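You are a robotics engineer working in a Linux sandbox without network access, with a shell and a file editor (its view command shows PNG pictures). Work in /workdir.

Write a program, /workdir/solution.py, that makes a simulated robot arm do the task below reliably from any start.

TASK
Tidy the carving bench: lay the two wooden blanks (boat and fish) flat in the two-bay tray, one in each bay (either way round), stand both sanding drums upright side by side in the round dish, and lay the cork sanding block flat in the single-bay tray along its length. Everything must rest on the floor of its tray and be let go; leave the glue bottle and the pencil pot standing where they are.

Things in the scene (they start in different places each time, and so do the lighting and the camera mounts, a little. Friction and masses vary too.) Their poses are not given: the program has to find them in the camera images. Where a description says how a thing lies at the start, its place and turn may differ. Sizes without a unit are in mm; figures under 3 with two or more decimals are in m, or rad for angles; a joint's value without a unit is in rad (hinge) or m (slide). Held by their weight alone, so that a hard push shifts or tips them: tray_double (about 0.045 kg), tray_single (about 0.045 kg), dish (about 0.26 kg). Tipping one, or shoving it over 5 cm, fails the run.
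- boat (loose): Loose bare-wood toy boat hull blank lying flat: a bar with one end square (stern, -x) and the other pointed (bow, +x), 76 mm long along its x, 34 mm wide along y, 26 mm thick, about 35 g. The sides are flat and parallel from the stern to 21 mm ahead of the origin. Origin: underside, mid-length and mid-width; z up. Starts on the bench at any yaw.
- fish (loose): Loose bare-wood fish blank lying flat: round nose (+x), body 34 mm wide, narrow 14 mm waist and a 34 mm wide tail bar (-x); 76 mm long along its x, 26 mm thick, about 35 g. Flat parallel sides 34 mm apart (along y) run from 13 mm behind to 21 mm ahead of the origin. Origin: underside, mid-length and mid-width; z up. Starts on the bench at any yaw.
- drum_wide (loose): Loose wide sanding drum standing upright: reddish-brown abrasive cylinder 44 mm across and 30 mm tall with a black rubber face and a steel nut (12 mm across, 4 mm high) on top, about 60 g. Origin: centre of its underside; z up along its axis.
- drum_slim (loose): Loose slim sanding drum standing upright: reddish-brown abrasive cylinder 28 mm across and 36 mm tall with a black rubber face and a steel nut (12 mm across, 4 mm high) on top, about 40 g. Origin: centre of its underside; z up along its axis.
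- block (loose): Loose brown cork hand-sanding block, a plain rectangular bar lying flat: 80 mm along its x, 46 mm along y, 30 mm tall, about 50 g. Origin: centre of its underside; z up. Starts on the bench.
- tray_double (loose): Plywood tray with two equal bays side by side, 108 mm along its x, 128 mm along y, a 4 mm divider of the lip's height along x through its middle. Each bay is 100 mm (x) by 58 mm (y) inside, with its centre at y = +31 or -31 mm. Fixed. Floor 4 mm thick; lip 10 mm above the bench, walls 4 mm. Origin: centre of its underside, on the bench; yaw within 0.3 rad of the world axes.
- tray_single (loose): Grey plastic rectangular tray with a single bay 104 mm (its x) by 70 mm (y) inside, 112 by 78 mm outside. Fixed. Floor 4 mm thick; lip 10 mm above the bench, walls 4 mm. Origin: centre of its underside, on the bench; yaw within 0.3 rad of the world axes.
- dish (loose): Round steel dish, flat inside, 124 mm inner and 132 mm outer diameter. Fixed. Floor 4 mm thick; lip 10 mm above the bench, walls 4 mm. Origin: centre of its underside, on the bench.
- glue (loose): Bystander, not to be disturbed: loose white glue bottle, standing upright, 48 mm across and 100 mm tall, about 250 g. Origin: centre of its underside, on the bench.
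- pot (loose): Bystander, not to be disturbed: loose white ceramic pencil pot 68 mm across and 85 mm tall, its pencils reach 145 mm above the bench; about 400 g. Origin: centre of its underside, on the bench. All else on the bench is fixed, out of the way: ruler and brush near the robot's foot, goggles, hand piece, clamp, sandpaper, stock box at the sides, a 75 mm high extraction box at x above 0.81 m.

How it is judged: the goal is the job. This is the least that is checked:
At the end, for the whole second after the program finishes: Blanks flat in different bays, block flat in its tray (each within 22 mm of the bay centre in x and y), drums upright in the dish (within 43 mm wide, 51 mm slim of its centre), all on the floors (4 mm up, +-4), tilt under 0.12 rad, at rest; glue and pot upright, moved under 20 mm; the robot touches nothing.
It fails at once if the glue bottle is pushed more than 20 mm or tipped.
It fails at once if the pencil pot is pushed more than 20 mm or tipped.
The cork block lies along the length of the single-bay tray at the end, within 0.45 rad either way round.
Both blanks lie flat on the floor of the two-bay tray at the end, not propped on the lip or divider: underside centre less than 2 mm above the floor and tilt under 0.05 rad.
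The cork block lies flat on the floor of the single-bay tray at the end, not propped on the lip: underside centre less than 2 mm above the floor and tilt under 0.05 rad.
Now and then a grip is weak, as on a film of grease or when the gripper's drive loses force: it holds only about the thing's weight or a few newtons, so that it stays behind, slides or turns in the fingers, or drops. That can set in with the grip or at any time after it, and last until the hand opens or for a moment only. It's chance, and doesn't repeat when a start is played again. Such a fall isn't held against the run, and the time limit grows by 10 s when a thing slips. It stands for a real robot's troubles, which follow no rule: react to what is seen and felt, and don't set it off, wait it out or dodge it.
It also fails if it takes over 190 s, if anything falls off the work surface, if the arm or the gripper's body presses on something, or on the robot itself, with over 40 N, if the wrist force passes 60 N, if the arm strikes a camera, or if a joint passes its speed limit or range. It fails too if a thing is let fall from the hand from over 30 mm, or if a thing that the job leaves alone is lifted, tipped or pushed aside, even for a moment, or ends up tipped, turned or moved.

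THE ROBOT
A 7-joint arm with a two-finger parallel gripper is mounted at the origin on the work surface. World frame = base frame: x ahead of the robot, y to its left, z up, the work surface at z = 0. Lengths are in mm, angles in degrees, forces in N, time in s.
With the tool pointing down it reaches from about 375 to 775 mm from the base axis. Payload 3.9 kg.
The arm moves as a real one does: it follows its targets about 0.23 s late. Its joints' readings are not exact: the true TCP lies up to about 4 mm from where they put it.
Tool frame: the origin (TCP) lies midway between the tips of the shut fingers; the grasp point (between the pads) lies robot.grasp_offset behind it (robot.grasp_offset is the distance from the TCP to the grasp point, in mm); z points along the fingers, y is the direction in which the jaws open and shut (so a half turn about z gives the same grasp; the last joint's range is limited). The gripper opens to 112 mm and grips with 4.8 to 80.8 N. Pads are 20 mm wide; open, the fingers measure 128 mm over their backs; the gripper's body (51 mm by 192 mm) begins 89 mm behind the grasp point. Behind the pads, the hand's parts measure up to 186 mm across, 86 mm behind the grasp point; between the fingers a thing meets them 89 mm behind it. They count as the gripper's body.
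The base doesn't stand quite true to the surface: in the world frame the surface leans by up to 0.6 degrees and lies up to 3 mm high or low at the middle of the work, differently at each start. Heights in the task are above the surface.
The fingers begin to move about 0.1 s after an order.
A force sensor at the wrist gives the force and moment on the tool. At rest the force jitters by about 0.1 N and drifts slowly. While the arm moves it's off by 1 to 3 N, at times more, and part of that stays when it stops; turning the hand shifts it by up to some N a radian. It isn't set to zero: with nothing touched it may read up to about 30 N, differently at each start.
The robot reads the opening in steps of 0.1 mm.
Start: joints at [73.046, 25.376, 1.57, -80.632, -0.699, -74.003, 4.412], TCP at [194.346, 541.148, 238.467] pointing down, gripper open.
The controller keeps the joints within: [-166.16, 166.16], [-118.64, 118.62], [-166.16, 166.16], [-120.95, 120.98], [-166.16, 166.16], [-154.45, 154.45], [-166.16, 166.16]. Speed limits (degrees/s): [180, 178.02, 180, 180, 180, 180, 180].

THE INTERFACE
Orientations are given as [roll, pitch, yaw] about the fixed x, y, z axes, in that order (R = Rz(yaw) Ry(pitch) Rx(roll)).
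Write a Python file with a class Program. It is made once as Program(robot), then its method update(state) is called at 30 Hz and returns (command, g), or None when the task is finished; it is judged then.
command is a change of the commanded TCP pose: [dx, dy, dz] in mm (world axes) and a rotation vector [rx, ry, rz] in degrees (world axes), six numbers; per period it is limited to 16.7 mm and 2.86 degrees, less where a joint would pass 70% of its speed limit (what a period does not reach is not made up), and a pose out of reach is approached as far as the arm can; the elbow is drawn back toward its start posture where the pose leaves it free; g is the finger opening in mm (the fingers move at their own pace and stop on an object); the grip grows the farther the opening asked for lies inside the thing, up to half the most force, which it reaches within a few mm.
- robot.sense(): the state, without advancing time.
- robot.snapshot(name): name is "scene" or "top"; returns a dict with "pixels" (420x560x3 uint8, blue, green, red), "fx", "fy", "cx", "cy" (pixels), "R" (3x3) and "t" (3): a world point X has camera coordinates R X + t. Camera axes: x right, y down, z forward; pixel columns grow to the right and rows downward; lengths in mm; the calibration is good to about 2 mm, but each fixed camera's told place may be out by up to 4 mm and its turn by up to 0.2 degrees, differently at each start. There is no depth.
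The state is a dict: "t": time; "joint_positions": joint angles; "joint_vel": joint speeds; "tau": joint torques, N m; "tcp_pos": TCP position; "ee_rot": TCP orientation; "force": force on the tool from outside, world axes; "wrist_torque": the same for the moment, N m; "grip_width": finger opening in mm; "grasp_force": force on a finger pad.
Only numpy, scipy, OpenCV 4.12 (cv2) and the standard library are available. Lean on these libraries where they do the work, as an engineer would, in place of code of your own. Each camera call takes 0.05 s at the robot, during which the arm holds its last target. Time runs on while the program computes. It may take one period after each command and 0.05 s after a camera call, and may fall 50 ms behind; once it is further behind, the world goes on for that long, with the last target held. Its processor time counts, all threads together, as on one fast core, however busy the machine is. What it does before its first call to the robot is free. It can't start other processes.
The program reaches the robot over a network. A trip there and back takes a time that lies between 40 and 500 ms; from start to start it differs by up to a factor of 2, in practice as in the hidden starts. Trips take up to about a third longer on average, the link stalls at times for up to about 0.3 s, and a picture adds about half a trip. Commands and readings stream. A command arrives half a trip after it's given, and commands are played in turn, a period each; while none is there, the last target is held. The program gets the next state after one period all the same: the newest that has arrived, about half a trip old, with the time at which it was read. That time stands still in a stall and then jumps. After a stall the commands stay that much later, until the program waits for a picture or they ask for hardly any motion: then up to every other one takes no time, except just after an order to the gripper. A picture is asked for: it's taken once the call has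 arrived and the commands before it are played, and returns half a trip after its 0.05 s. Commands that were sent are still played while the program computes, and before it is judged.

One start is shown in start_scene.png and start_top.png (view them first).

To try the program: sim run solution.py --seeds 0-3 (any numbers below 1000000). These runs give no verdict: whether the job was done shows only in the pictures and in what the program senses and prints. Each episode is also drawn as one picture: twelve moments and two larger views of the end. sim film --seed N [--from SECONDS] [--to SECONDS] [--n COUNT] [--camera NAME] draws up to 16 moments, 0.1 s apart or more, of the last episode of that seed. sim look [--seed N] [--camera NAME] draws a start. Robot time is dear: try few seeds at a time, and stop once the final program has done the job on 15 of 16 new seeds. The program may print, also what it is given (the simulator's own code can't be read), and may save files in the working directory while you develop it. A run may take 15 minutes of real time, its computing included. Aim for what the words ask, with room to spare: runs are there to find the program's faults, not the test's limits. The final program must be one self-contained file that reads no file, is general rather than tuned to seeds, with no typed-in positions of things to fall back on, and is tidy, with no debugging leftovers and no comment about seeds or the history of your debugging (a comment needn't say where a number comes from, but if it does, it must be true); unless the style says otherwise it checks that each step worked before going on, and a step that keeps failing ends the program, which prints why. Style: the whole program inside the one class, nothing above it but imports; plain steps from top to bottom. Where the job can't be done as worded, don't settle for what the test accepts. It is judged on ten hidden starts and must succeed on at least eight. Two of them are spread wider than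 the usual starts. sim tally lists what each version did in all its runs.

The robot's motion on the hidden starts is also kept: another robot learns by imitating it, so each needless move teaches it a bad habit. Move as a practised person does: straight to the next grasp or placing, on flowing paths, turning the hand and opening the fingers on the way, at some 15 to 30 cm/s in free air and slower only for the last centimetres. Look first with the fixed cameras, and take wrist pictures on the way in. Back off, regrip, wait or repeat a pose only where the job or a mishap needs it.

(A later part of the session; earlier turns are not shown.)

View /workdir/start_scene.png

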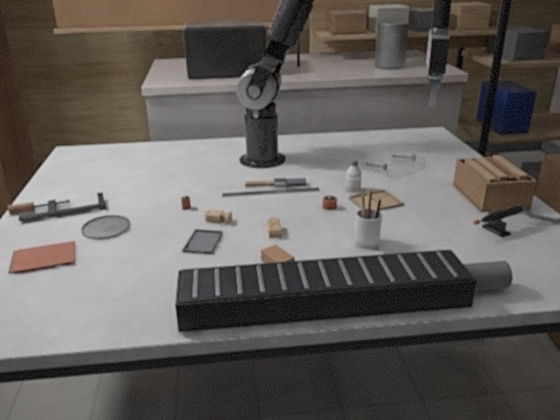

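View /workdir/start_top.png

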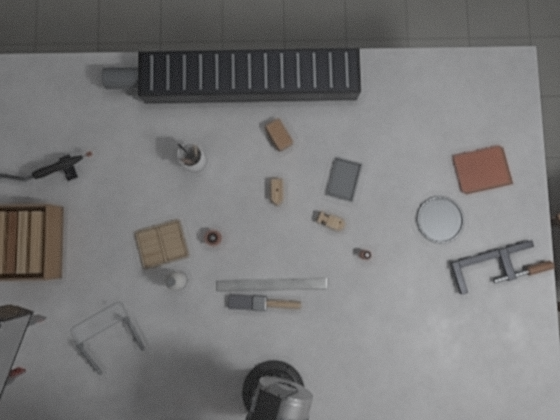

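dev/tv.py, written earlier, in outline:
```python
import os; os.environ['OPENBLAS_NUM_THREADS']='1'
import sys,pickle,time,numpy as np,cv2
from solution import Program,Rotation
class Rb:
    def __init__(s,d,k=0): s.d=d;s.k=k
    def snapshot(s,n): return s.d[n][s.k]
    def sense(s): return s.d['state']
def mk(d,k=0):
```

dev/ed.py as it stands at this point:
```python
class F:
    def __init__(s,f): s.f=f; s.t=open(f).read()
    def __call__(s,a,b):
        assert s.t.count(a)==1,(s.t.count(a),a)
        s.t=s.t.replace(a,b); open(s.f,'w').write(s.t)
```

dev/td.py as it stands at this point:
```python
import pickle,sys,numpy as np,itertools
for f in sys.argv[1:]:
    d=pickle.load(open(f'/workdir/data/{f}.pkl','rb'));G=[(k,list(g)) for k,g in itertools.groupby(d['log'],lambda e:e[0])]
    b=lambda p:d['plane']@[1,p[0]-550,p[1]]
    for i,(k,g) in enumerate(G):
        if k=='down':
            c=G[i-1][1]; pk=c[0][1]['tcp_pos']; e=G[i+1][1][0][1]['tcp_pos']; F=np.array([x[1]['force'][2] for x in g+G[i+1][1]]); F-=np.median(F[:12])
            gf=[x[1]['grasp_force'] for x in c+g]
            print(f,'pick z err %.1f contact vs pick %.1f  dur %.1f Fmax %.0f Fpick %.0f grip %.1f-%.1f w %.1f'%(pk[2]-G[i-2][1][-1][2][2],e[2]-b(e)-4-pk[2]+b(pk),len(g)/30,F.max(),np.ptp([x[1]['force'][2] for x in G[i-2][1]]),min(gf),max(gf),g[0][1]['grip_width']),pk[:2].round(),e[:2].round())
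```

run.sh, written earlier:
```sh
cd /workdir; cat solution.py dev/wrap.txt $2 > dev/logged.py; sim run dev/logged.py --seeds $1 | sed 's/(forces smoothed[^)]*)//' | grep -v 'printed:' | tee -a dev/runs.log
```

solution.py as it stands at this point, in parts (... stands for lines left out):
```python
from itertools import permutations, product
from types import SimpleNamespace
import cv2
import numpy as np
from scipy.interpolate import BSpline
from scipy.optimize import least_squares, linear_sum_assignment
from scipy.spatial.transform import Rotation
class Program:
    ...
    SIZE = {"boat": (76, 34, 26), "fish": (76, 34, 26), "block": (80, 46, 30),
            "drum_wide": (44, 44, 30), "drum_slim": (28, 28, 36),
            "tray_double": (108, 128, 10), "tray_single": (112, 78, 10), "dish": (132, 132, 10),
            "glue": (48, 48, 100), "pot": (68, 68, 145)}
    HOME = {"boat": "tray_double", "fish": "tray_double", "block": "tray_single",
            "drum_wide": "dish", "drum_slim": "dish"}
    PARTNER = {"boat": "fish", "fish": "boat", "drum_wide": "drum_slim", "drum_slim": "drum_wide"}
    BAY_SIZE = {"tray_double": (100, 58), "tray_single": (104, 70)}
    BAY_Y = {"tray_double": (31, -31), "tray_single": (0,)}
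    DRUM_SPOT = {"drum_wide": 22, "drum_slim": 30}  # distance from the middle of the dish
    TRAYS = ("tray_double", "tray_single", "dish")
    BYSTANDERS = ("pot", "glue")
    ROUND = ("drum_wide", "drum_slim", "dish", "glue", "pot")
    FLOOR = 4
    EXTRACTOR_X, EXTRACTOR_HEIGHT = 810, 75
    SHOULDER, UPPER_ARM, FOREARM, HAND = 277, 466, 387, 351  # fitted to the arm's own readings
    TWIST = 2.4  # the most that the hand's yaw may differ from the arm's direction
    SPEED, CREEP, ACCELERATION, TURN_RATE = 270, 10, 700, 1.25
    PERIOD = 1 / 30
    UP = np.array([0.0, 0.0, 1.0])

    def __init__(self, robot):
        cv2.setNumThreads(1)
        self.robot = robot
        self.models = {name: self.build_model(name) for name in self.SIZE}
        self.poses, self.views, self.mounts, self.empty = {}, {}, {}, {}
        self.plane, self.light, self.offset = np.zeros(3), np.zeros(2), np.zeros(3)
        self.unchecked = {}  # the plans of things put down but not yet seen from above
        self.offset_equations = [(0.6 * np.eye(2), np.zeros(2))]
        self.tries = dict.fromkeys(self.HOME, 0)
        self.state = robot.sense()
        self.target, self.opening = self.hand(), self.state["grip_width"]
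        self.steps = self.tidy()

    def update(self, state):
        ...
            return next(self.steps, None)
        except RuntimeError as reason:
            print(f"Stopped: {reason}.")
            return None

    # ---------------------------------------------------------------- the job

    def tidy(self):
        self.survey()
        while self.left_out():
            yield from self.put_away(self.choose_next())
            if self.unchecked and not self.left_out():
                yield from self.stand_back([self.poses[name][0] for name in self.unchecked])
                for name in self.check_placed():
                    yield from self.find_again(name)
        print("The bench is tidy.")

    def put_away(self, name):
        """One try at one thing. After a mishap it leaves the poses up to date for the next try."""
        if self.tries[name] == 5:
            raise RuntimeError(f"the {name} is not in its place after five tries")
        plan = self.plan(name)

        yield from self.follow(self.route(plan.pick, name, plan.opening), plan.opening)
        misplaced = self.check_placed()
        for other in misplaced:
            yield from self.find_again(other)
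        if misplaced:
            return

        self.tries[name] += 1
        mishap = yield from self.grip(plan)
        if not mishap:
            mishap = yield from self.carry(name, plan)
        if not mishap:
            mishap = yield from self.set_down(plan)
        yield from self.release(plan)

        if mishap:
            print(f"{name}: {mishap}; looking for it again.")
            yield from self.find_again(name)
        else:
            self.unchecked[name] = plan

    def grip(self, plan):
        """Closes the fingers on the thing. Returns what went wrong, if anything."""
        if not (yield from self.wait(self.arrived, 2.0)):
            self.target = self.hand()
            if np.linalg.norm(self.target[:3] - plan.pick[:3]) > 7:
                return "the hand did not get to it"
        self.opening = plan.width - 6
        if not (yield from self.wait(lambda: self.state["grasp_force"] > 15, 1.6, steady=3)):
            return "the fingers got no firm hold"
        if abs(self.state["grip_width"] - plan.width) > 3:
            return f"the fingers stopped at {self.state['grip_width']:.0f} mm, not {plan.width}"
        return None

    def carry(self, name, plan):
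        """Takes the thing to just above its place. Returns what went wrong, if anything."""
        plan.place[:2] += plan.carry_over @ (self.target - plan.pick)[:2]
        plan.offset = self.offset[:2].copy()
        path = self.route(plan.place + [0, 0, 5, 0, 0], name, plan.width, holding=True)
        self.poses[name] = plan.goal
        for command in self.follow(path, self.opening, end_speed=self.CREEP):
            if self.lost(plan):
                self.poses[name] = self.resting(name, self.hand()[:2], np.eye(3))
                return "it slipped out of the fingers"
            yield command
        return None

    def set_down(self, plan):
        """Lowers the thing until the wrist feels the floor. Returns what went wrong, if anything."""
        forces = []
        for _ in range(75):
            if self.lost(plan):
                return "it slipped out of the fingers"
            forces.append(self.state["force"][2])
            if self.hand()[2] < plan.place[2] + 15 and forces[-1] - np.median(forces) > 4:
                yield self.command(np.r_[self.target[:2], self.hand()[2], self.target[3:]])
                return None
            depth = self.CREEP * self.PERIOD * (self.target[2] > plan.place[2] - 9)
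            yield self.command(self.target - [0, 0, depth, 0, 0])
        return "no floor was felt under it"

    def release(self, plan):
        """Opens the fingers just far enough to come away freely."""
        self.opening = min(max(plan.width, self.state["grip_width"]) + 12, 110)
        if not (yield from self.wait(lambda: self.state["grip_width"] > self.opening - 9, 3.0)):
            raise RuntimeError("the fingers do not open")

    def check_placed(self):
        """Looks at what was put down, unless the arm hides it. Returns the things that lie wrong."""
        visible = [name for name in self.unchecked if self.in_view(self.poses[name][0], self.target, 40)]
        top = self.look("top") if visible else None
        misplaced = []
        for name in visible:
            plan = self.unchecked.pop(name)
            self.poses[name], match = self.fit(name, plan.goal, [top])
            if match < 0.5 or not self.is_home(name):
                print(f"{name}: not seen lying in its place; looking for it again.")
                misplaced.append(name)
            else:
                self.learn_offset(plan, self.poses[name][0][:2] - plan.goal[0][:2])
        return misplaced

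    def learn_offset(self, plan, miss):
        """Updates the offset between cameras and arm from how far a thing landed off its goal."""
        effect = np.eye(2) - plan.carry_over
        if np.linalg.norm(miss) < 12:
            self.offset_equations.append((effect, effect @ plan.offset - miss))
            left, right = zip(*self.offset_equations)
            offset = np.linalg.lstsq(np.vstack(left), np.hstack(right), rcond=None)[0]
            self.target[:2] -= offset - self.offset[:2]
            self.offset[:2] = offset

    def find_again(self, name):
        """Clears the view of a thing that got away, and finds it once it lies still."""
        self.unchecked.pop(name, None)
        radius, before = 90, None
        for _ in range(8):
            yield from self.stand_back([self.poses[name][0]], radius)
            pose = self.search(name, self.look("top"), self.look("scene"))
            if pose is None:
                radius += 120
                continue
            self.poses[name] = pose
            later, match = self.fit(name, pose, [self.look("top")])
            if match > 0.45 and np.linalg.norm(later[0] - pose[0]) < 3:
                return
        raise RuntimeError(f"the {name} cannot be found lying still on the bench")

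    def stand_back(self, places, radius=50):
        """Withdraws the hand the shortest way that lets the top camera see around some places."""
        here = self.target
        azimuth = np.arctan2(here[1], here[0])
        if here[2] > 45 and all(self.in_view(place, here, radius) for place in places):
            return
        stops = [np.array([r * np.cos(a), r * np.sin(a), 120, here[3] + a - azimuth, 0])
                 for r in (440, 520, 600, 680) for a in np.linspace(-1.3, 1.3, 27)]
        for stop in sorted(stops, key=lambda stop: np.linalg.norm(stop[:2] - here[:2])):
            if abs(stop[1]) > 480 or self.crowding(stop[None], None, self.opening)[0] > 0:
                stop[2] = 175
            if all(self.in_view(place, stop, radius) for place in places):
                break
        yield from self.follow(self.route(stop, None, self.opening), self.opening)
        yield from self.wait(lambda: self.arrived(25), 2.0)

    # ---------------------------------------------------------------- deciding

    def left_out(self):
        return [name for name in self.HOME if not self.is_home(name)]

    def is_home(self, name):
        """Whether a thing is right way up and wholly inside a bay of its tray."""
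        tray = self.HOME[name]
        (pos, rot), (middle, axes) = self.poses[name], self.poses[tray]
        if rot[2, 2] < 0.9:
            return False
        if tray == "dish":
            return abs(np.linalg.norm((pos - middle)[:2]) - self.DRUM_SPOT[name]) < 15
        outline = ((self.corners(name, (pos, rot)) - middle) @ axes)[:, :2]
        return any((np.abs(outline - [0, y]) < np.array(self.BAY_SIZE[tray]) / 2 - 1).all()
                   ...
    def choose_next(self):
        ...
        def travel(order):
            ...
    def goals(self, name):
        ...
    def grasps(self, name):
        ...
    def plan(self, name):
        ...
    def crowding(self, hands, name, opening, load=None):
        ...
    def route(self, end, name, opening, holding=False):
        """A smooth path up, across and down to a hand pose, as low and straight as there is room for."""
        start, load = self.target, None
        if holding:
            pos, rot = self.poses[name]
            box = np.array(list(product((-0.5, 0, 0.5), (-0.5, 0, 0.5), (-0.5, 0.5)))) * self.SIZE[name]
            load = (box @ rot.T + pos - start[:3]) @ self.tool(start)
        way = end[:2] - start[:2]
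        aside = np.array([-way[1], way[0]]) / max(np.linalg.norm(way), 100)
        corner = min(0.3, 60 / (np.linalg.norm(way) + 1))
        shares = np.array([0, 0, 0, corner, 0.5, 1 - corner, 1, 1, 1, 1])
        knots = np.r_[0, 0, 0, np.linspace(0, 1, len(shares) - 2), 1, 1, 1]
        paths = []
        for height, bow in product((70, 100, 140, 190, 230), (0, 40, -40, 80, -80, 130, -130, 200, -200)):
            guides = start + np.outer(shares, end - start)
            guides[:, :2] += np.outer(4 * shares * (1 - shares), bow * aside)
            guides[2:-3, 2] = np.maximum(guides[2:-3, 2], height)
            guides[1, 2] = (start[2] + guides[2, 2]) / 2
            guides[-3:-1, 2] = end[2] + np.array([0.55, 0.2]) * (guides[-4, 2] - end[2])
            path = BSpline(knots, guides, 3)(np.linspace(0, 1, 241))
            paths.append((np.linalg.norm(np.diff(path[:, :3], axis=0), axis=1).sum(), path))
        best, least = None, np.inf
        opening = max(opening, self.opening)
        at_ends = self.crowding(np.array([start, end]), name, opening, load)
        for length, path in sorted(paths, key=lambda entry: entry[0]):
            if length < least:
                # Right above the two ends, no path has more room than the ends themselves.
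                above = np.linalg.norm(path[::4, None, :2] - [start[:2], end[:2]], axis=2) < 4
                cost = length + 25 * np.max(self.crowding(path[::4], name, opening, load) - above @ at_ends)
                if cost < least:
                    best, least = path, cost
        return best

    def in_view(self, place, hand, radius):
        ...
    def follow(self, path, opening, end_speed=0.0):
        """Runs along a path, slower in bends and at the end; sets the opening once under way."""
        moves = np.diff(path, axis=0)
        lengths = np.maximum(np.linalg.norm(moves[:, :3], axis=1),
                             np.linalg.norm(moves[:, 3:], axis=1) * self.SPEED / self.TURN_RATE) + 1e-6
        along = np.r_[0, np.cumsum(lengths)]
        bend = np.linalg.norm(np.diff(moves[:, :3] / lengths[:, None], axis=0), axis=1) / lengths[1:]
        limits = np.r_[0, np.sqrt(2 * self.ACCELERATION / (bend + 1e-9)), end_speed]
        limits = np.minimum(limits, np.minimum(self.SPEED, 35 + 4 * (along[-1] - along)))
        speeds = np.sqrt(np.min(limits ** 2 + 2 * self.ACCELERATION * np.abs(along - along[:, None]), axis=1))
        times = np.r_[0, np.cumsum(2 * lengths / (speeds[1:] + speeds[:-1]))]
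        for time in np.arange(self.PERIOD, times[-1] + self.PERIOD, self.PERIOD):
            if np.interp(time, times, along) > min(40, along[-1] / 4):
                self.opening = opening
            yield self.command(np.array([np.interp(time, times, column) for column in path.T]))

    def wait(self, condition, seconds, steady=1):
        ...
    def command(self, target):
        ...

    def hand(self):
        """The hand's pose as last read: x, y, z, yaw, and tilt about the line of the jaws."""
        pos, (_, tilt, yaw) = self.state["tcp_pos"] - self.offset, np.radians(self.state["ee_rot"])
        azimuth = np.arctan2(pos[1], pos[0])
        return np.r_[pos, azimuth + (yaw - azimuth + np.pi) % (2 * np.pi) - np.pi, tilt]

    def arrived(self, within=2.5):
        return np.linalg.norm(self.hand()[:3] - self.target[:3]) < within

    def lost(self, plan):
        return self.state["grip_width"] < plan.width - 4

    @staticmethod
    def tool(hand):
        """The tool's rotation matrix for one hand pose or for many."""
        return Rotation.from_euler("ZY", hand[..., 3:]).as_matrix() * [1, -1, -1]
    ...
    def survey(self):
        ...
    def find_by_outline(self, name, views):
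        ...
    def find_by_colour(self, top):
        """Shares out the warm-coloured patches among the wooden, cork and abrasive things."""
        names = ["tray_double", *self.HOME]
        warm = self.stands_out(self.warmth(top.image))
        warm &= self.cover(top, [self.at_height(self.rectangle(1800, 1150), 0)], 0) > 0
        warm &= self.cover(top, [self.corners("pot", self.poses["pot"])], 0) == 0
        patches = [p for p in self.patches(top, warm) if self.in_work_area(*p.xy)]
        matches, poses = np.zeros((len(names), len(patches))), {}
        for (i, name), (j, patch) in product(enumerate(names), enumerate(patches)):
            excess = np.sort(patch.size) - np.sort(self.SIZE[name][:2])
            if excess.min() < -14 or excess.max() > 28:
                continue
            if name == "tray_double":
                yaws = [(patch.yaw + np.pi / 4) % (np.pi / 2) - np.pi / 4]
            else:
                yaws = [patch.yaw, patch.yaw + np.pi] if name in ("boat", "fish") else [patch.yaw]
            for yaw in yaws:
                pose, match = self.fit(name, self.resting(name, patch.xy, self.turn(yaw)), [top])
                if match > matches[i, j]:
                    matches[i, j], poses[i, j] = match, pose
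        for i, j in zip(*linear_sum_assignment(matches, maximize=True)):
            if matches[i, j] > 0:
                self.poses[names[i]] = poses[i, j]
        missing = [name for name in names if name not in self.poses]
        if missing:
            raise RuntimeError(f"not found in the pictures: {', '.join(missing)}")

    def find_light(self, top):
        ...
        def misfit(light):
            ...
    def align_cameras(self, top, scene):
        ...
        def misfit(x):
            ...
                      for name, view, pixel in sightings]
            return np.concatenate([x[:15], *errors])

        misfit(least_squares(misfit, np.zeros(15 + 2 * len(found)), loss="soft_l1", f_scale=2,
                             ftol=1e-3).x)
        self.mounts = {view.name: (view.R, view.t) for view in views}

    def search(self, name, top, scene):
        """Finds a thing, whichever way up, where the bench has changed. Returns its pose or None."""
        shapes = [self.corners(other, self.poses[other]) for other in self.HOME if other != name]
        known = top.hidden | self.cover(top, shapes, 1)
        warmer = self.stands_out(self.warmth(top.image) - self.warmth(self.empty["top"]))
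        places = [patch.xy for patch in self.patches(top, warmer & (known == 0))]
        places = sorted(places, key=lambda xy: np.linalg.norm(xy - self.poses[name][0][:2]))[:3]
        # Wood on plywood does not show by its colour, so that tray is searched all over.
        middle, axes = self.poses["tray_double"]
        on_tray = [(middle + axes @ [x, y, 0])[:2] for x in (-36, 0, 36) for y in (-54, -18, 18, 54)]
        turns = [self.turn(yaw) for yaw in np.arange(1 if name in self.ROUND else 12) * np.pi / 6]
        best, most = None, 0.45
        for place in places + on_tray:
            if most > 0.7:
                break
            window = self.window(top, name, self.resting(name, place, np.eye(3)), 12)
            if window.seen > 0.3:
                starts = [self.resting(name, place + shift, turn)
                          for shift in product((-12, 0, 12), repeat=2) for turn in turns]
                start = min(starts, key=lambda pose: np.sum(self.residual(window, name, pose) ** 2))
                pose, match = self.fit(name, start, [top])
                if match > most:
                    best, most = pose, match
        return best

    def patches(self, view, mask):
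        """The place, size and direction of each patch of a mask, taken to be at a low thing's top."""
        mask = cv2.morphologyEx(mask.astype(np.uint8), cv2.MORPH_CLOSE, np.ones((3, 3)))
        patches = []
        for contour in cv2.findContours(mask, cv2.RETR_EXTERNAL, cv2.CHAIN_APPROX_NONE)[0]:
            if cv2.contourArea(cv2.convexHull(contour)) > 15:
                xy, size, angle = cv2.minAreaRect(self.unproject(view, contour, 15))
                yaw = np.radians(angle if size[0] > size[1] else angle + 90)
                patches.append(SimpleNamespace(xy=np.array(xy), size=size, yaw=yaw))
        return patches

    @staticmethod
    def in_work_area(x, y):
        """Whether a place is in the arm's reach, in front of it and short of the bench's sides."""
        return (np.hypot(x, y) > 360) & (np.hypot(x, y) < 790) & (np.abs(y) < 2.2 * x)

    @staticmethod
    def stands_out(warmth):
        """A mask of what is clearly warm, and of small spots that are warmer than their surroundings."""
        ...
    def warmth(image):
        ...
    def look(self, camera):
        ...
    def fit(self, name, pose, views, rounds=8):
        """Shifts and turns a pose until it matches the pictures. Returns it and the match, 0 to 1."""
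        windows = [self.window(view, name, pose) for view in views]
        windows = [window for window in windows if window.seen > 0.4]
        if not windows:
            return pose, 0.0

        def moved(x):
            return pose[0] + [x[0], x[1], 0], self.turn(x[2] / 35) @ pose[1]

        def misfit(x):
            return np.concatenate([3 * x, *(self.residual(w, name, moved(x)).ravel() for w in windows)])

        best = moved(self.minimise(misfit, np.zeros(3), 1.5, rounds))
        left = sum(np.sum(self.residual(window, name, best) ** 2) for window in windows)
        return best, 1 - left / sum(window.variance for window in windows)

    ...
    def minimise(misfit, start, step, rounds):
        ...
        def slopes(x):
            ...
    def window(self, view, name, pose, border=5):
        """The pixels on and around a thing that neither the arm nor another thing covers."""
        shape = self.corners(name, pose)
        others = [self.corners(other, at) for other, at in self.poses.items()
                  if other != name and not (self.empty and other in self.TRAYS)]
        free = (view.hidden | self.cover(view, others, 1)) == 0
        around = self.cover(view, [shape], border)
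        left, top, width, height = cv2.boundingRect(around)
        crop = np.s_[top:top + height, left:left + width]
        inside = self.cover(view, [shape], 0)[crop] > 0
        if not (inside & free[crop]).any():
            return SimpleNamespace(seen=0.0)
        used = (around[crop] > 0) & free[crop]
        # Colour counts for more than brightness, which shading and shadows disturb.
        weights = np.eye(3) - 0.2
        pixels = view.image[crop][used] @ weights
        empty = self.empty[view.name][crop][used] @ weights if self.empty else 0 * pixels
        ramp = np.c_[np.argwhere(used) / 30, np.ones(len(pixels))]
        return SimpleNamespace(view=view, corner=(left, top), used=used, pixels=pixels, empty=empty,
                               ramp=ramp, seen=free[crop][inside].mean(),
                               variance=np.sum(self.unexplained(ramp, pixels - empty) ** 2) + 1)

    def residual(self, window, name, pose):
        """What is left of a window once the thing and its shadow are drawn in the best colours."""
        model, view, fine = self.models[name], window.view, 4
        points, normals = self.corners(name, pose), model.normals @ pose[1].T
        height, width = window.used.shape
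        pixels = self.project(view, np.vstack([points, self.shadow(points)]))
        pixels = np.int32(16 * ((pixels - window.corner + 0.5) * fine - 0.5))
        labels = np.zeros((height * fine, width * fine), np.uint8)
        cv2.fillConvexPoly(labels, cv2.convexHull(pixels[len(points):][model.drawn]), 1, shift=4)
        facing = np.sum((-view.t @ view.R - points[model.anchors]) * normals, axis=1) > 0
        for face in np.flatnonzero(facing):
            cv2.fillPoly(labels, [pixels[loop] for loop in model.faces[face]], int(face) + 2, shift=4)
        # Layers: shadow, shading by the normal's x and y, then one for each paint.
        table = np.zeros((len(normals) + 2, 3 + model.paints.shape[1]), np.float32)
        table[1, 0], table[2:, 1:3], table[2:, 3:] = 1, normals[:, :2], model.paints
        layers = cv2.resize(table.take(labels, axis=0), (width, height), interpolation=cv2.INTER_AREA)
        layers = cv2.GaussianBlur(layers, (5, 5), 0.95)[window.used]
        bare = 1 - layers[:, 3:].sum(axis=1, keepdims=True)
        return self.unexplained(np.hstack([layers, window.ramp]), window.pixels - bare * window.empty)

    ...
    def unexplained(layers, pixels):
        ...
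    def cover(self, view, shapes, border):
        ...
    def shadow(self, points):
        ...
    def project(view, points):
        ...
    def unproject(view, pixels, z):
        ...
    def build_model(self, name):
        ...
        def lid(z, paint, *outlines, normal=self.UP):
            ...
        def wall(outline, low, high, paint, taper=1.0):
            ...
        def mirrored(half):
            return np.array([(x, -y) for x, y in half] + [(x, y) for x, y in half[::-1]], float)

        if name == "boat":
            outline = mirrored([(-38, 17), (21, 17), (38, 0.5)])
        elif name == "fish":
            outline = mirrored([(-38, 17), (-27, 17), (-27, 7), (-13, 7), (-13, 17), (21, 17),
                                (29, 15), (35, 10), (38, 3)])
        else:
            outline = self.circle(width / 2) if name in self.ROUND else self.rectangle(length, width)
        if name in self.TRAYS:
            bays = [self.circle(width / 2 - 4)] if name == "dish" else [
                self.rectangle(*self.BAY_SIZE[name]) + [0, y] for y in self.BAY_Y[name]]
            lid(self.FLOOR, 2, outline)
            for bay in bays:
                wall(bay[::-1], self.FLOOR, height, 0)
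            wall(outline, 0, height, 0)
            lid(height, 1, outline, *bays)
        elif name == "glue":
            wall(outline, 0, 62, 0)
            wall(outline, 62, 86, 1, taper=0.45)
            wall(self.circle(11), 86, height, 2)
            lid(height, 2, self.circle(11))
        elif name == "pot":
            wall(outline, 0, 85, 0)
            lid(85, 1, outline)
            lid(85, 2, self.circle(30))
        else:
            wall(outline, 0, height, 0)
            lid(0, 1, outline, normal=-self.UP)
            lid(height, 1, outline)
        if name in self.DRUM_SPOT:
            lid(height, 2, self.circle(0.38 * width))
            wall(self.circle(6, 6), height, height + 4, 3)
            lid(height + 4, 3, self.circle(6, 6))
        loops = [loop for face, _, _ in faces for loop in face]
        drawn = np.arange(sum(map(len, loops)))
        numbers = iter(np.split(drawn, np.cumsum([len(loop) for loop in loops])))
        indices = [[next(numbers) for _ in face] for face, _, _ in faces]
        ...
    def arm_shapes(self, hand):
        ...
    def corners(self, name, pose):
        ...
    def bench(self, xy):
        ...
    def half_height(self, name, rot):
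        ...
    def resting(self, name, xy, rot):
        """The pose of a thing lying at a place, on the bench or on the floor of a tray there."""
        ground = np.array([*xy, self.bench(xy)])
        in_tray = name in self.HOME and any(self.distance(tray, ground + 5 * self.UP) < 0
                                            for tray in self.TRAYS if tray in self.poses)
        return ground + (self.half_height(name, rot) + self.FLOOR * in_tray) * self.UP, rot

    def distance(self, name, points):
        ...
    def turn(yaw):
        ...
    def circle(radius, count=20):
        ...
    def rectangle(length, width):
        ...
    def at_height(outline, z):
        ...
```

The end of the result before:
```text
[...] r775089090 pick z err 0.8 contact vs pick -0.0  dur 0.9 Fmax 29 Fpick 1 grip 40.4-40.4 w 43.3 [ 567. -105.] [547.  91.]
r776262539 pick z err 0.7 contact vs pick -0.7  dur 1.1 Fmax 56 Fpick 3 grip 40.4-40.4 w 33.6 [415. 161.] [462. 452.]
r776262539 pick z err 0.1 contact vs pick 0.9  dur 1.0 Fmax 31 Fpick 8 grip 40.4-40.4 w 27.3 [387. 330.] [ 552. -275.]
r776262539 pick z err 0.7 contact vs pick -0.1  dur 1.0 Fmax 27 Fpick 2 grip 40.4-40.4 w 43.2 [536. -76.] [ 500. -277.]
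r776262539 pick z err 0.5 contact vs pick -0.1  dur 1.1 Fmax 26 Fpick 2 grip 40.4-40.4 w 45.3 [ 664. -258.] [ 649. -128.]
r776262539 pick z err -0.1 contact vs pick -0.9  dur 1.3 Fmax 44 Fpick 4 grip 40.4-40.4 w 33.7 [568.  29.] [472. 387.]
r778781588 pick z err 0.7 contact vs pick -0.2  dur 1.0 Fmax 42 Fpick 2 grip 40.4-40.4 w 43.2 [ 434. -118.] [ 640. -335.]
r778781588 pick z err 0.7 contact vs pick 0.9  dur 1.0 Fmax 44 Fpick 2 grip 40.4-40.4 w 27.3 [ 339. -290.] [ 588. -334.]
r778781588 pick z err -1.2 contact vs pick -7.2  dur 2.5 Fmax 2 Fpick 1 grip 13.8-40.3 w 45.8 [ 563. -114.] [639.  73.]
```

```bash
cd /workdir; cat > dev/t3.py <<'E'
from tv import *
acc={'boat':0,'fish':0};o=[]
for s in range(24):
    d=pickle.load(open(f'/workdir/data/s{s}.pkl','rb')); p=mk(d); p.survey(); v=p.views['top']
    for n in acc:
        Y,X=np.mgrid[30:-30:-1/7,-50:50:1/7]; P=np.stack([X,Y,X*0+13],-1)@p.poses[n][1].T+p.poses[n][0]
        acc[n]+=cv2.remap(v.image,p.project(v,P).astype('f4'),None,cv2.INTER_CUBIC)/24*1.5
    if s==13:
        print(p.poses['tray_double'][0])
        for v in p.views.values():
            c=p.project(v,np.array([430,620,50.])).round(); im=cv2.resize(cv2.getRectSubPix(v.image,(141,141),tuple(c)),None,fx=5,fy=5,interpolation=2)*1.4
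            for z,col in((0,(255,0,0)),(80,(0,255,0)),(110,(0,0,255))):
                q=(p.project(v,p.at_height(p.rectangle(200,150)+[430,665],z))-c+70.5)*5; cv2.polylines(im,[q.astype('i4')],True,col)
            o.append(im[:700,:700])
for n in acc:
    for q in p.models[n].points: cv2.circle(acc[n],(int(350+7*q[0]),int(210-7*q[1])),2,(0,255,0))
cv2.imwrite('/workdir/pics/z.png',np.vstack([np.hstack(list(acc.values())),np.hstack(o)]))
E
python3 dev/t3.py 2>&1 | grep -v WARN
```

View /workdir/pics/z.png

```text
[516.61 490.68   5.94]
```

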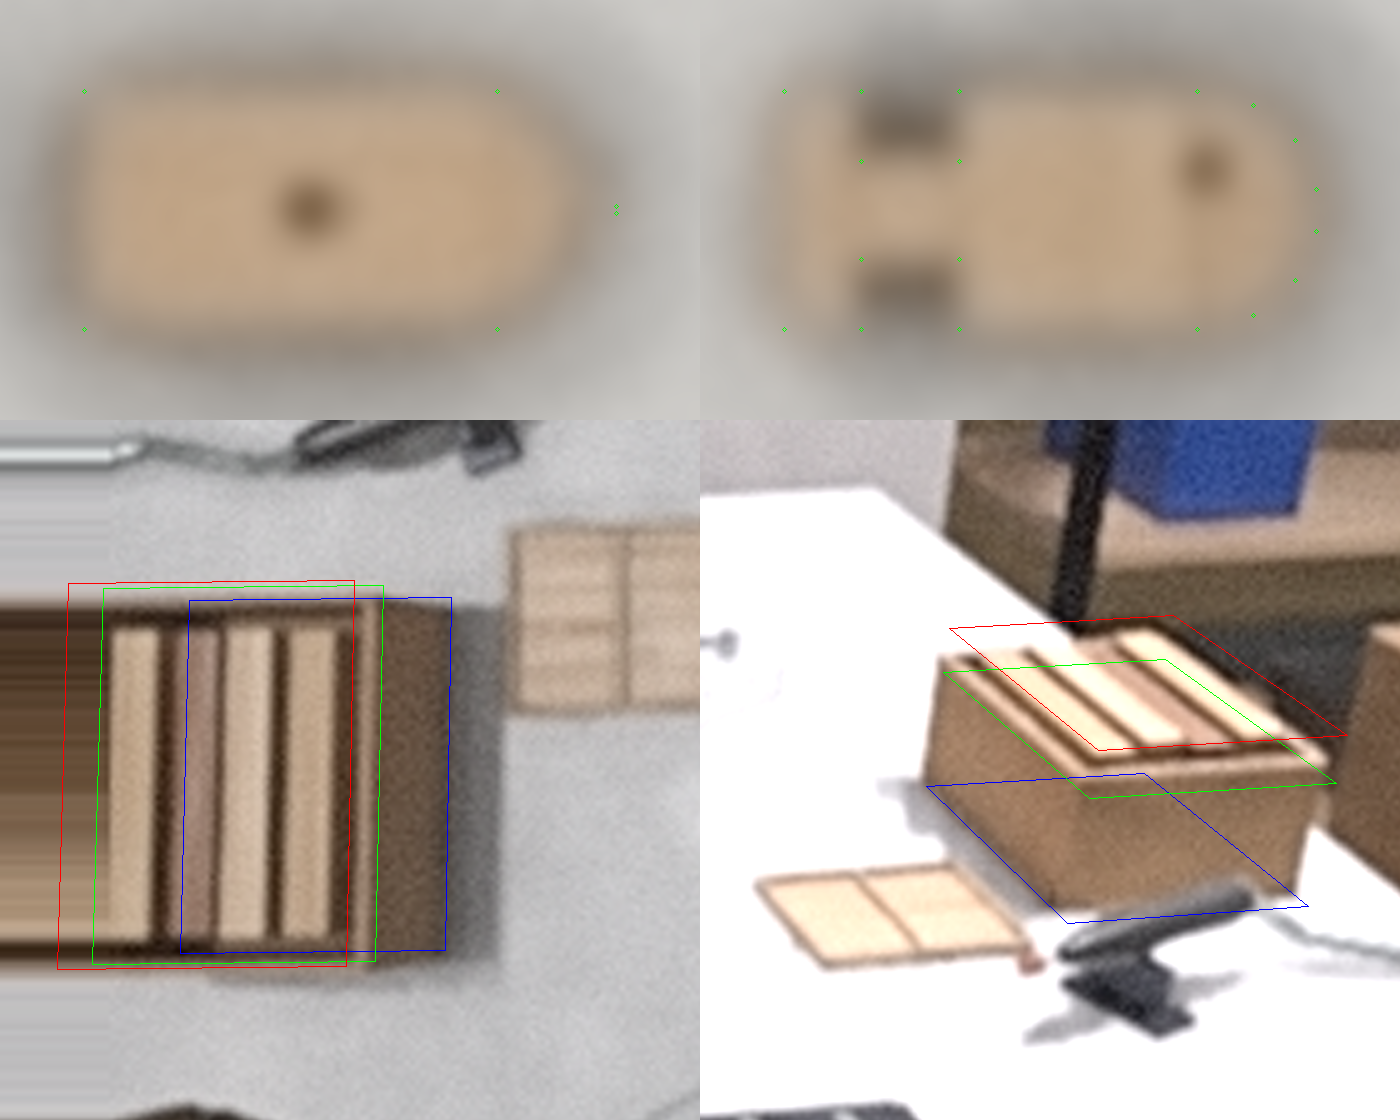

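```bash
cd /workdir; python3 - <<'E'
import sys; sys.path.insert(0,'dev')
from ed import F
r=F('solution.py')
def between(a,b,new):
    i=r.t.index(a); j=r.t.index(b,i); r(r.t[i:j],new)
r("    SHOULDER, UPPER","    SIDE_Y, SIDE_HEIGHT = 585, 95  # the fixed clutter at the sides, as measured in pictures\n    SHOULDER, UPPER")
r("270, 10, 700","270, 5, 700")
r("self.rectangle(1800, 1150)","self.rectangle(1800, 2 * self.SIDE_Y - 20)")
r('''        self.unchecked = {}  # the plans of things put down but not yet seen from above
''','''        self.unchecked = {}  # things not yet seen lying in their places, with the plans used
        self.astray = []  # things that have to be found again
''')
between("    def tidy(self)","    def learn_offset",'''    def tidy(self):
        self.survey()
        while self.astray or self.left_out() or self.unchecked:
            if self.astray:
                yield from self.find_again(self.astray.pop())
            elif self.left_out():
                yield from self.put_away(self.choose_next())
            else:
                yield from self.stand_back([self.poses[name][0] for name in self.unchecked], 50)
                self.check_placed(list(self.unchecked))
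        print("The bench is tidy.")

    def put_away(self, name):
        """One try at one thing. Earlier placings are checked while the fingers close."""
        self.tries[name] += 1
        if self.tries[name] > 5:
            raise RuntimeError(f"the {name} is not in its place after five tries")
        plan = self.plan(name)

        yield from self.follow(self.route(plan.pick, name, plan.opening), plan.opening)
        mishap = yield from self.grip(plan)
        if not mishap and self.PARTNER.get(name) in self.astray:
            mishap = "its place may be blocked"
        if not mishap:
            mishap = yield from self.carry(name, plan)
        if not mishap:
            mishap = yield from self.set_down(plan)
        yield from self.release(plan)

        if mishap:
            print(f"{name}: {mishap}; taking another look.")
            self.astray.append(name)
        else:
            self.unchecked[name] = plan

    def grip(self, plan):
        """Grips gently, so that a thing gives way if it lands early. Returns what went wrong, if anything."""
        if not (yield from self.wait(lambda: self.arrived(20), 1.5)):
            self.target = self.hand()
            return "the hand did not get to it"
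        self.opening = plan.width - self.SQUEEZE
        yield self.command(self.target)
        self.check_placed([name for name in self.unchecked
                           if self.in_view(self.poses[name][0], self.target, 40)])

        def firm():
            return self.state["grasp_force"] > 6 and abs(self.state["grip_width"] - plan.width) < 2.5

        if not (yield from self.wait(firm, 1.5, steady=2)):
            if abs(self.state["grip_width"] - plan.width) > 2.5:
                return f"the fingers stopped at {self.state['grip_width']:.0f} mm, not {plan.width}"
            print("The grip feels weak; gripping again.")
            yield from self.release(plan)
            self.opening = plan.width - self.SQUEEZE
            if not (yield from self.wait(firm, 1.2, steady=2)):
                return "the fingers got no firm hold"
        return None if self.arrived(7) else "the hand was held up"

    def carry(self, name, plan):
        """Takes the thing to just above its place. Returns what went wrong, if anything."""
        plan.place[:2] += plan.carry_over @ (self.target - plan.pick)[:2]
        plan.place[2] += self.hand()[2] - plan.pick[2]
        plan.offset = self.offset[:2].copy()
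        path = self.route(plan.place + [0, 0, 2, 0, 0], name, plan.width, holding=True)
        self.poses[name] = plan.goal
        for command in self.follow(path, self.opening, end_speed=self.CREEP):
            yield command
            if self.lost():
                self.poses[name] = self.resting(name, self.hand()[:2], np.eye(3))
                return "it slipped out of the fingers"
        return None

    def set_down(self, plan):
        """Lowers the thing until the floor is felt, or to where a sliding thing must have met it."""
        forces = []
        for _ in range(105):
            if self.lost():
                return "it slipped out of the fingers"
            height = self.hand()[2]
            forces.append(self.state["force"][2])
            if height < plan.place[2] - 4:
                break
            if forces[-1] - np.median(forces) > (2.5 if height < plan.place[2] + 4 else 6):
                break
            # The target leads the hand by little, which bounds the force however late the readings are.
            step = np.clip(self.target[2] - height + 2.2, 0, self.CREEP * self.PERIOD)
            yield self.command(self.target - [0, 0, step, 0, 0])
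        self.unloaded = min(height - self.target[2], 4)
        self.opening = plan.width + self.RELEASE_GAP
        yield self.command(self.target + [0, 0, self.unloaded, 0, 0])
        return None

    def release(self, plan):
        """Opens the fingers a little: opened wide inside a bay, they would wedge in it."""
        self.opening = max(plan.width, self.state["grip_width"] - 2) + self.RELEASE_GAP

        def free():
            return self.state["grip_width"] > min(self.opening - 4, 108)

        if not (yield from self.wait(free, 3.0)):
            raise RuntimeError("the fingers do not open")

    def check_placed(self, names):
        """Looks whether things that were put down lie in their places."""
        top = self.look("top") if names else None
        for name in names:
            plan = self.unchecked.pop(name)
            self.poses[name], match = self.fit(name, self.poses[name], [top])
            if match < 0.55 or not self.is_home(name):
                print(f"{name}: not seen lying in its place; taking another look.")
                self.astray.append(name)
            elif plan:
                self.learn_offset(plan, self.poses[name][0][:2] - plan.goal[0][:2])

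'''.replace("        self.unloaded = min(height - self.target[2], 4)\n","").replace("self.unloaded","min(height - self.target[2], 4)"))
r("    PERIOD = 1","    SQUEEZE, RELEASE_GAP = 1.5, 7\n    PERIOD = 1")
between("    def find_again","    # ---------------------------------------------------------------- deciding",'''    def find_again(self, name):
        """Finds a thing that got away, once it lies still, and whatever it may have knocked."""
        self.unchecked.pop(name, None)
        radius = 80
        for _ in range(8):
            yield from self.stand_back([self.poses[name][0]], radius)
            pose = self.search(name, self.look("top"), self.look("scene"))
            if pose is None:
                radius += 120
                continue
            top = self.look("top")
            self.poses[name], match = self.fit(name, pose, [top])
            if match > 0.4 and np.linalg.norm(self.poses[name][0] - pose[0]) < 4:
                break
        else:
            raise RuntimeError(f"the {name} cannot be found lying still within reach")
        for other in (*self.TRAYS, *self.HOME):
            if other != name and other not in self.astray and self.distance(other, pose[0]) < 60:
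                seen, match = self.fit(other, self.poses[other], [top])
                if match > 0.55:
                    self.poses[other] = seen
                if other in self.HOME and self.is_home(other):
                    self.unchecked[other] = None

    def stand_back(self, places, radius):
        """Withdraws the hand the shortest way that lets the top camera see around some places."""
        here = self.target
        azimuth = np.arctan2(here[1], here[0])
        if all(self.in_view(place, here, radius) for place in places):
            return
        stops = [np.array([r * np.cos(a), r * np.sin(a), 110, here[3] + a - azimuth, 0])
                 for r in (440, 520, 600, 680) for a in np.linspace(-1.3, 1.3, 27)
                 if r * abs(np.sin(a)) < self.SIDE_Y - 110]
        for stop in sorted(stops, key=lambda stop: np.linalg.norm(stop[:2] - here[:2])):
            if self.crowding(stop[None], None, self.opening)[0] > 0:
                stop[2] = 175
            if all(self.in_view(place, stop, radius) for place in places):
                break
        yield from self.follow(self.route(stop, None, self.opening), self.opening)
        yield from self.wait(lambda: self.arrived(25), 2.0)

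''')
r('''    def arrived(self, within=2.5):''','''    def arrived(self, within):''')
r('''    def lost(self, plan):
        return self.state["grip_width"] < plan.width - 4''','''    def lost(self):
        return self.state["grasp_force"] < 0.1 and self.state["grip_width"] < self.opening + 0.6''')
r("for height, bow in product((70, 100, 140, 190, 230), (0,","heights = (55 if holding else 70, 75, 100, 140, 190, 230)\n        for height, bow in product(heights, (0,")
r("paths.append((np.linalg.norm(np.diff(path[:, :3], axis=0), axis=1).sum(), path))","length = np.linalg.norm(np.diff(path[:, :3], axis=0), axis=1).sum()\n            paths.append((length + holding * height, path))")
r("> min(40, along[-1] / 4):","> min(45, along[-1] / 3):")
between("    def search(","    def patches(",'''    def search(self, name, top, scene):
        """Finds a thing where the bench has changed. Returns its pose, or None."""
        shapes = [self.corners(other, self.poses[other]) for other in self.HOME if other != name]
        warmth = self.warmth(top.image)
        warmer = self.stands_out(warmth - self.warmth(self.empty["top"]))
        warmer &= (top.hidden | self.cover(top, shapes, 2)) == 0
        places = sorted((patch.xy for patch in self.patches(top, warmer)),
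                        key=lambda xy: np.linalg.norm(xy - self.poses[name][0][:2]))[:3]
        # On plywood a thing hardly shows by its colour, so that tray is searched all over.
        middle, axes = self.poses["tray_double"]
        places += [(middle + axes @ [x, y, 0])[:2] for x in (0, -36, 36) for y in (-18, 18, -54, 54)]
        turns = [self.turn(yaw) for yaw in np.arange(1 if name in self.ROUND else 12) * np.pi / 6]
        best, most = None, 0.35
        for place in places:
            window = self.window(top, name, self.resting(name, place, np.eye(3)), 12)
            if window.seen < 0.3 or most > 0.75:
                continue
            starts = [self.resting(name, place + shift, turn)
                      for shift in product((-12, 0, 12), repeat=2) for turn in turns]
            pose, match = self.fit(name, min(starts, key=lambda at: self.error([window], name, at)), [top])
            outline = self.cover(top, [self.corners(name, pose)], 0)
            in_plain_view = not (outline & top.hidden).any() and abs(pose[0][1]) < self.SIDE_Y
            if match > most and in_plain_view and cv2.mean(warmth, outline)[0] > 0.015:
                best, most = pose, match
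        return best and self.which_way_up(name, best, [top, scene])

    def which_way_up(self, name, upright, views):
        """The upright pose, unless the thing on its side matches the pictures clearly better."""
        windows = [self.window(view, name, upright, 8) for view in views]
        windows = [window for window in windows if window.seen > 0.4]
        yaws = np.arange(8) * np.pi / 4 if name in self.ROUND else (0, np.pi)
        rolls = (90,) if name in self.ROUND else (90, -90)
        turns = [self.turn(yaw) @ upright[1] @ Rotation.from_euler("x", roll, degrees=True).as_matrix()
                 for yaw in yaws for roll in rolls]
        poses = [self.fit(name, self.resting(name, upright[0][:2], turn), views)[0]
                 for turn in [upright[1], self.turn(np.pi) @ upright[1], *turns]]
        return min(poses, key=lambda at: self.error(windows, name, at) * (1 if at[1][2, 2] > 0.9 else 1.15))

''')
r("left = sum(np.sum(self.residual(window, name, best) ** 2) for window in windows)\n        return best, 1 - left /","return best, 1 - self.error(windows, name, best) /")
r("    def residual(",'''    def error(self, windows, name, pose):
        return sum(np.sum(self.residual(window, name, pose) ** 2) for window in windows)

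    def residual(''')
r('''@ weights if self.empty else 0 * pixels''','''@ weights if self.empty and name in self.HOME else 0 * pixels''')
r('''        bare = 1 - layers[:, 3:].sum(axis=1, keepdims=True)
        return self.unexplained(np.hstack([layers, window.ramp]), window.pixels - bare * window.empty)
''','''        behind = (1 - layers[:, 3:].sum(axis=1, keepdims=True)) * window.empty
        dimming = behind.mean(axis=1, keepdims=True) / 50  # lets the arm's shadow darken the bench
        return self.unexplained(np.hstack([layers, dimming, window.ramp]), window.pixels - behind)
''')
r('''        if name in self.DRUM_SPOT:
            lid(height, 2''','''        if name in ("boat", "fish"):
            lid(height, 2, self.circle(3, 8) + ((-6, 0) if name == "boat" else (22, 6)))  # a dark mark
        if name in self.DRUM_SPOT:
            lid(height, 2''')
r("ground + 5 * self.UP) < 0","ground + 5 * self.UP) < 8")
E
python3 - <<'E'
t=open('/workdir/dev/wrap.txt').read()
t+='''    def check_placed(s,names):
        for n in names: s.log.append((s.ph,s.state,s.target+np.r_[s.offset,0,0],s.opening))
        super().check_placed(names)
        for n in names:
            if n in s.astray: print('  astray',n,round(s.state['t'],1),(s.poses[n][0]-s.poses[s.HOME[n]][0])@s.poses[s.HOME[n]][1],'%.2f'%s.fit(n,s.poses[n],[s.views['top']])[1])
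'''
open('/workdir/dev/wrap.txt','w').write(t)
E
bash dev/run.sh 0-3 | tee /tmp/o; python3 dev/td.py $(grep -o 'END r[0-9]*' /tmp/o | cut -c5-)
```

```text
seed 0: ran (45.76 s, 1.16 s of it while the program computed)
  peaks : {'wrist_N': 36.34, 'joint_speed': 0.41}
    0.0 plan drum_wide cost 0.1 crowd 0.0 w 44 o 74 [270.6 328.1  14.   60.    0. ] [662.3  63.9  16.1  60.   -0. ]
    9.7 plan block cost 0.6 crowd 0.0 w 46 o 76 [ 601.  -276.3   10.    15.6    0. ] [ 507.4 -389.2   13.3   16.3   -0. ]
    16.5 plan fish cost 2.1 crowd 0.0 w 34 o 64 [ 457.3 -187.3   10.6   77.8    0. ] [507.3 459.1  18.7   5.1  -0. ]
      miss [-0.3  6.1] match 0.84 off [-0.2 -4.7]
    25.7 plan drum_slim cost 0.1 crowd 0.0 w 28 o 58 [463.1  90.8  12.4   0.    0. ] [610.4  61.1  16.1   0.   -0. ]
    33.9 plan boat cost 2.9 crowd 1.3 w 34 o 64 [539.5 -32.7  11.5  53.1   0. ] [512.8 397.4  18.3   5.1  -0. ]
    The bench is tidy.
    END r160327422 boat [  1.6 -32.2] 1d m0.87 | fish [ 0.2 27.7] 1d m0.88 | block [1.6 5.1] 0d m0.87 | drum_wide r22 m0.85 | drum_slim r29 m0.91
seed 1: ran (39.28 s, 1.07 s of it while the program computed)
  peaks : {'wrist_N': 34.35, 'joint_speed': 0.27}
    0.0 plan boat cost 1.1 crowd 0.0 w 34 o 64 [418.2 381.1   9.3   4.9   0. ] [550.9 451.1  12.8  16.4  -0. ]
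    8.3 plan fish cost 0.4 crowd 0.0 w 34 o 64 [497.2 260.8   8.9   2.3   0. ] [568.4 391.6  12.7  16.4  -0. ]
    14.6 plan block cost 1.4 crowd 0.0 w 46 o 76 [ 600.3 -203.     8.3   46.1    0. ] [ 495.7 -379.5   12.6   -7.6   -0. ]
    21.6 plan drum_slim cost 0.1 crowd 0.0 w 28 o 58 [ 394.6 -362.7    9.     0.     0. ] [597.4  94.5  12.5   0.   -0. ]
    29.6 plan drum_wide cost 0.0 crowd 0.0 w 44 o 74 [ 566.2 -101.7    8.5    0.     0. ] [545.4  94.5  12.7   0.   -0. ]
    The bench is tidy.
    END r159337351 boat [ 1.3 34. ] -0d m0.88 | fish [  1.6 -27.7] -1d m0.82 | block [1.6 2.9] 1d m0.88 | drum_wide r22 m0.93 | drum_slim r29 m0.86
seed 2: ran (46.94 s, 1.32 s of it while the program computed)
  peaks : {'wrist_N': 14.98, 'joint_speed': 0.27}
    0.0 plan fish cost 0.9 crowd 0.0 w 34 o 64 [414.6 160.7  12.2  37.1   0. ] [462.2 451.5  18.2   9.3  -0. ]
    8.2 plan drum_slim cost 0.1 crowd 0.0 w 28 o 58 [386.7 329.9  13.6   0.    0. ] [ 551.8 -274.9   12.5    0.    -0. ]
    drum_slim: it slipped out of the fingers; taking another look.
      search drum_slim 13.1 (array([386.1, 327.5,  21.6]), array([0., 0., 1.]))
    13.1 plan drum_slim cost 0.1 crowd 0.0 w 28 o 58 [386.1 327.6  13.6   0.    0. ] [ 551.8 -274.9   12.5    0.    -0. ]
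    22.0 plan drum_wide cost 0.0 crowd 0.0 w 44 o 74 [535.5 -75.9  10.    0.    0. ] [ 499.8 -274.9   12.7    0.    -0. ]
    29.5 plan block cost 0.5 crowd 0.0 w 46 o 76 [ 664.  -256.     8.2   18.7    0. ] [ 649.6 -125.1   13.3    7.1   -0. ]
    36.1 plan boat cost 0.7 crowd 0.0 w 34 o 64 [568.   30.   10.7 -12.5   0. ] [472.2 390.3  17.7   9.3  -0. ]
    The bench is tidy.
    END r167815378 boat [ -0.7 -32.3] 2d m0.86 | fish [-3.  31.9] 2d m0.85 | block [0.3 3.2] 0d m0.91 | drum_wide r22 m0.92 | drum_slim r32 m0.75
seed 3: ran (38.79 s, 1.12 s of it while the program computed)
  peaks : {'wrist_N': 34.74, 'joint_speed': 0.43}
    0.0 plan drum_wide cost 0.1 crowd 0.0 w 44 o 74 [ 434.  -118.5    9.1   60.     0. ] [ 639.5 -335.    13.7   60.    -0. ]
    9.3 plan drum_slim cost 0.5 crowd 0.1 w 28 o 58 [ 338.9 -290.3    8.9   30.     0. ] [ 587.5 -335.    13.6   30.    -0. ]
    15.9 plan block cost 2.8 crowd 0.0 w 46 o 76 [ 564.4 -114.8    9.4  -69.     0. ] [640.5  72.9  13.5   9.5  -0. ]
    23.3 plan fish cost 2.0 crowd 0.0 w 34 o 64 [429.  -20.3   9.1  63.4   0. ] [519.3 331.   13.1  -5.7  -0. ]
    29.3 plan boat cost 1.3 crowd 0.0 w 34 o 64 [476.7 169.1   9.1  34.1   0. ] [513.2 269.3  13.1  -5.7  -0. ]
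    The bench is tidy.
    END r156936243 boat [  2.  -32.5] -0d m0.72 | fish [-2.1 28.2] -0d m0.82 | block [0. 0.] 0d m0.87 | drum_wide r22 m0.84 | drum_slim r31 m0.90
seed 0 drawn, picture: /workdir/pics/film_33_0.png
seed 1 drawn, picture: /workdir/pics/film_33_1.png
seed 2 drawn, picture: /workdir/pics/film_33_2.png
seed 3 drawn, picture: /workdir/pics/film_33_3.png
4 run
r160327422 pick z err 0.9 contact vs pick -0.5  dur 2.1 Fmax 14 Fpick 4 grip 33.8-36.6 w 43.3 [271. 328.] [663.  64.]
r160327422 pick z err 0.8 contact vs pick 0.1  dur 1.8 Fmax 13 Fpick 2 grip 35.8-38.5 w 45.3 [ 601. -276.] [ 508. -390.]
r160327422 pick z err 0.3 contact vs pick -1.0  dur 2.2 Fmax 25 Fpick 3 grip 40.4-40.4 w 33.7 [ 457. -187.] [511. 455.]
r160327422 pick z err 0.7 contact vs pick -0.5  dur 2.7 Fmax 13 Fpick 3 grip 35.4-36.0 w 27.4 [463.  86.] [611.  58.]
r160327422 pick z err -0.1 contact vs pick -0.7  dur 1.8 Fmax 19 Fpick 2 grip 40.4-40.4 w 33.7 [539. -36.] [513. 394.]
r159337351 pick z err 0.0 contact vs pick -1.1  dur 2.3 Fmax 13 Fpick 14 grip 40.3-40.3 w 33.7 [418. 381.] [551. 452.]
r159337351 pick z err 1.2 contact vs pick -0.8  dur 2.0 Fmax 9 Fpick 2 grip 40.4-40.4 w 33.7 [498. 260.] [569. 392.]
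r159337351 pick z err 1.2 contact vs pick 0.9  dur 0.9 Fmax 27 Fpick 3 grip 35.7-37.9 w 45.3 [ 600. -205.] [ 498. -382.]
r159337351 pick z err 1.1 contact vs pick -4.2  dur 2.7 Fmax 2 Fpick 4 grip 19.7-36.0 w 27.6 [ 396. -365.] [598.  92.]
r159337351 pick z err 1.1 contact vs pick -0.0  dur 1.5 Fmax 13 Fpick 3 grip 31.0-36.3 w 43.3 [ 567. -104.] [546.  91.]
r167815378 pick z err 1.0 contact vs pick -0.4  dur 1.0 Fmax 6 Fpick 5 grip 40.4-40.4 w 33.6 [415. 161.] [462. 451.]
r167815378 pick z err 1.1 contact vs pick 0.8  dur 2.1 Fmax 14 Fpick 3 grip 32.3-35.9 w 27.4 [386. 328.] [ 552. -275.]
r167815378 pick z err 1.1 contact vs pick -4.3  dur 2.9 Fmax 3 Fpick 4 grip 12.7-35.0 w 43.6 [536. -76.] [ 500. -277.]
r167815378 pick z err 0.7 contact vs pick 0.0  dur 1.9 Fmax 4 Fpick 2 grip 36.6-37.2 w 45.3 [ 664. -258.] [ 650. -125.]
r167815378 pick z err 0.9 contact vs pick -0.8  dur 1.9 Fmax 10 Fpick 2 grip 40.3-40.4 w 33.7 [568.  29.] [472. 387.]
r156936243 pick z err 1.0 contact vs pick -0.1  dur 1.2 Fmax 13 Fpick 5 grip 32.1-34.3 w 43.3 [ 434. -118.] [ 639. -334.]
r156936243 pick z err 1.0 contact vs pick 0.9  dur 1.3 Fmax 25 Fpick 5 grip 33.8-35.0 w 27.3 [ 339. -290.] [ 587. -335.]
r156936243 pick z err -1.3 contact vs pick 0.4  dur 1.6 Fmax 9 Fpick 2 grip 37.7-39.2 w 45.5 [ 564. -115.] [640.  72.]
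r156936243 pick z err 0.9 contact vs pick 1.4  dur 0.9 Fmax 26 Fpick 4 grip 40.4-40.4 w 33.6 [429. -21.] [519. 330.]
r156936243 pick z err 0.8 contact vs pick 0.5  dur 1.3 Fmax 35 Fpick 5 grip 40.4-40.4 w 33.7 [477. 168.] [513. 268.]
```

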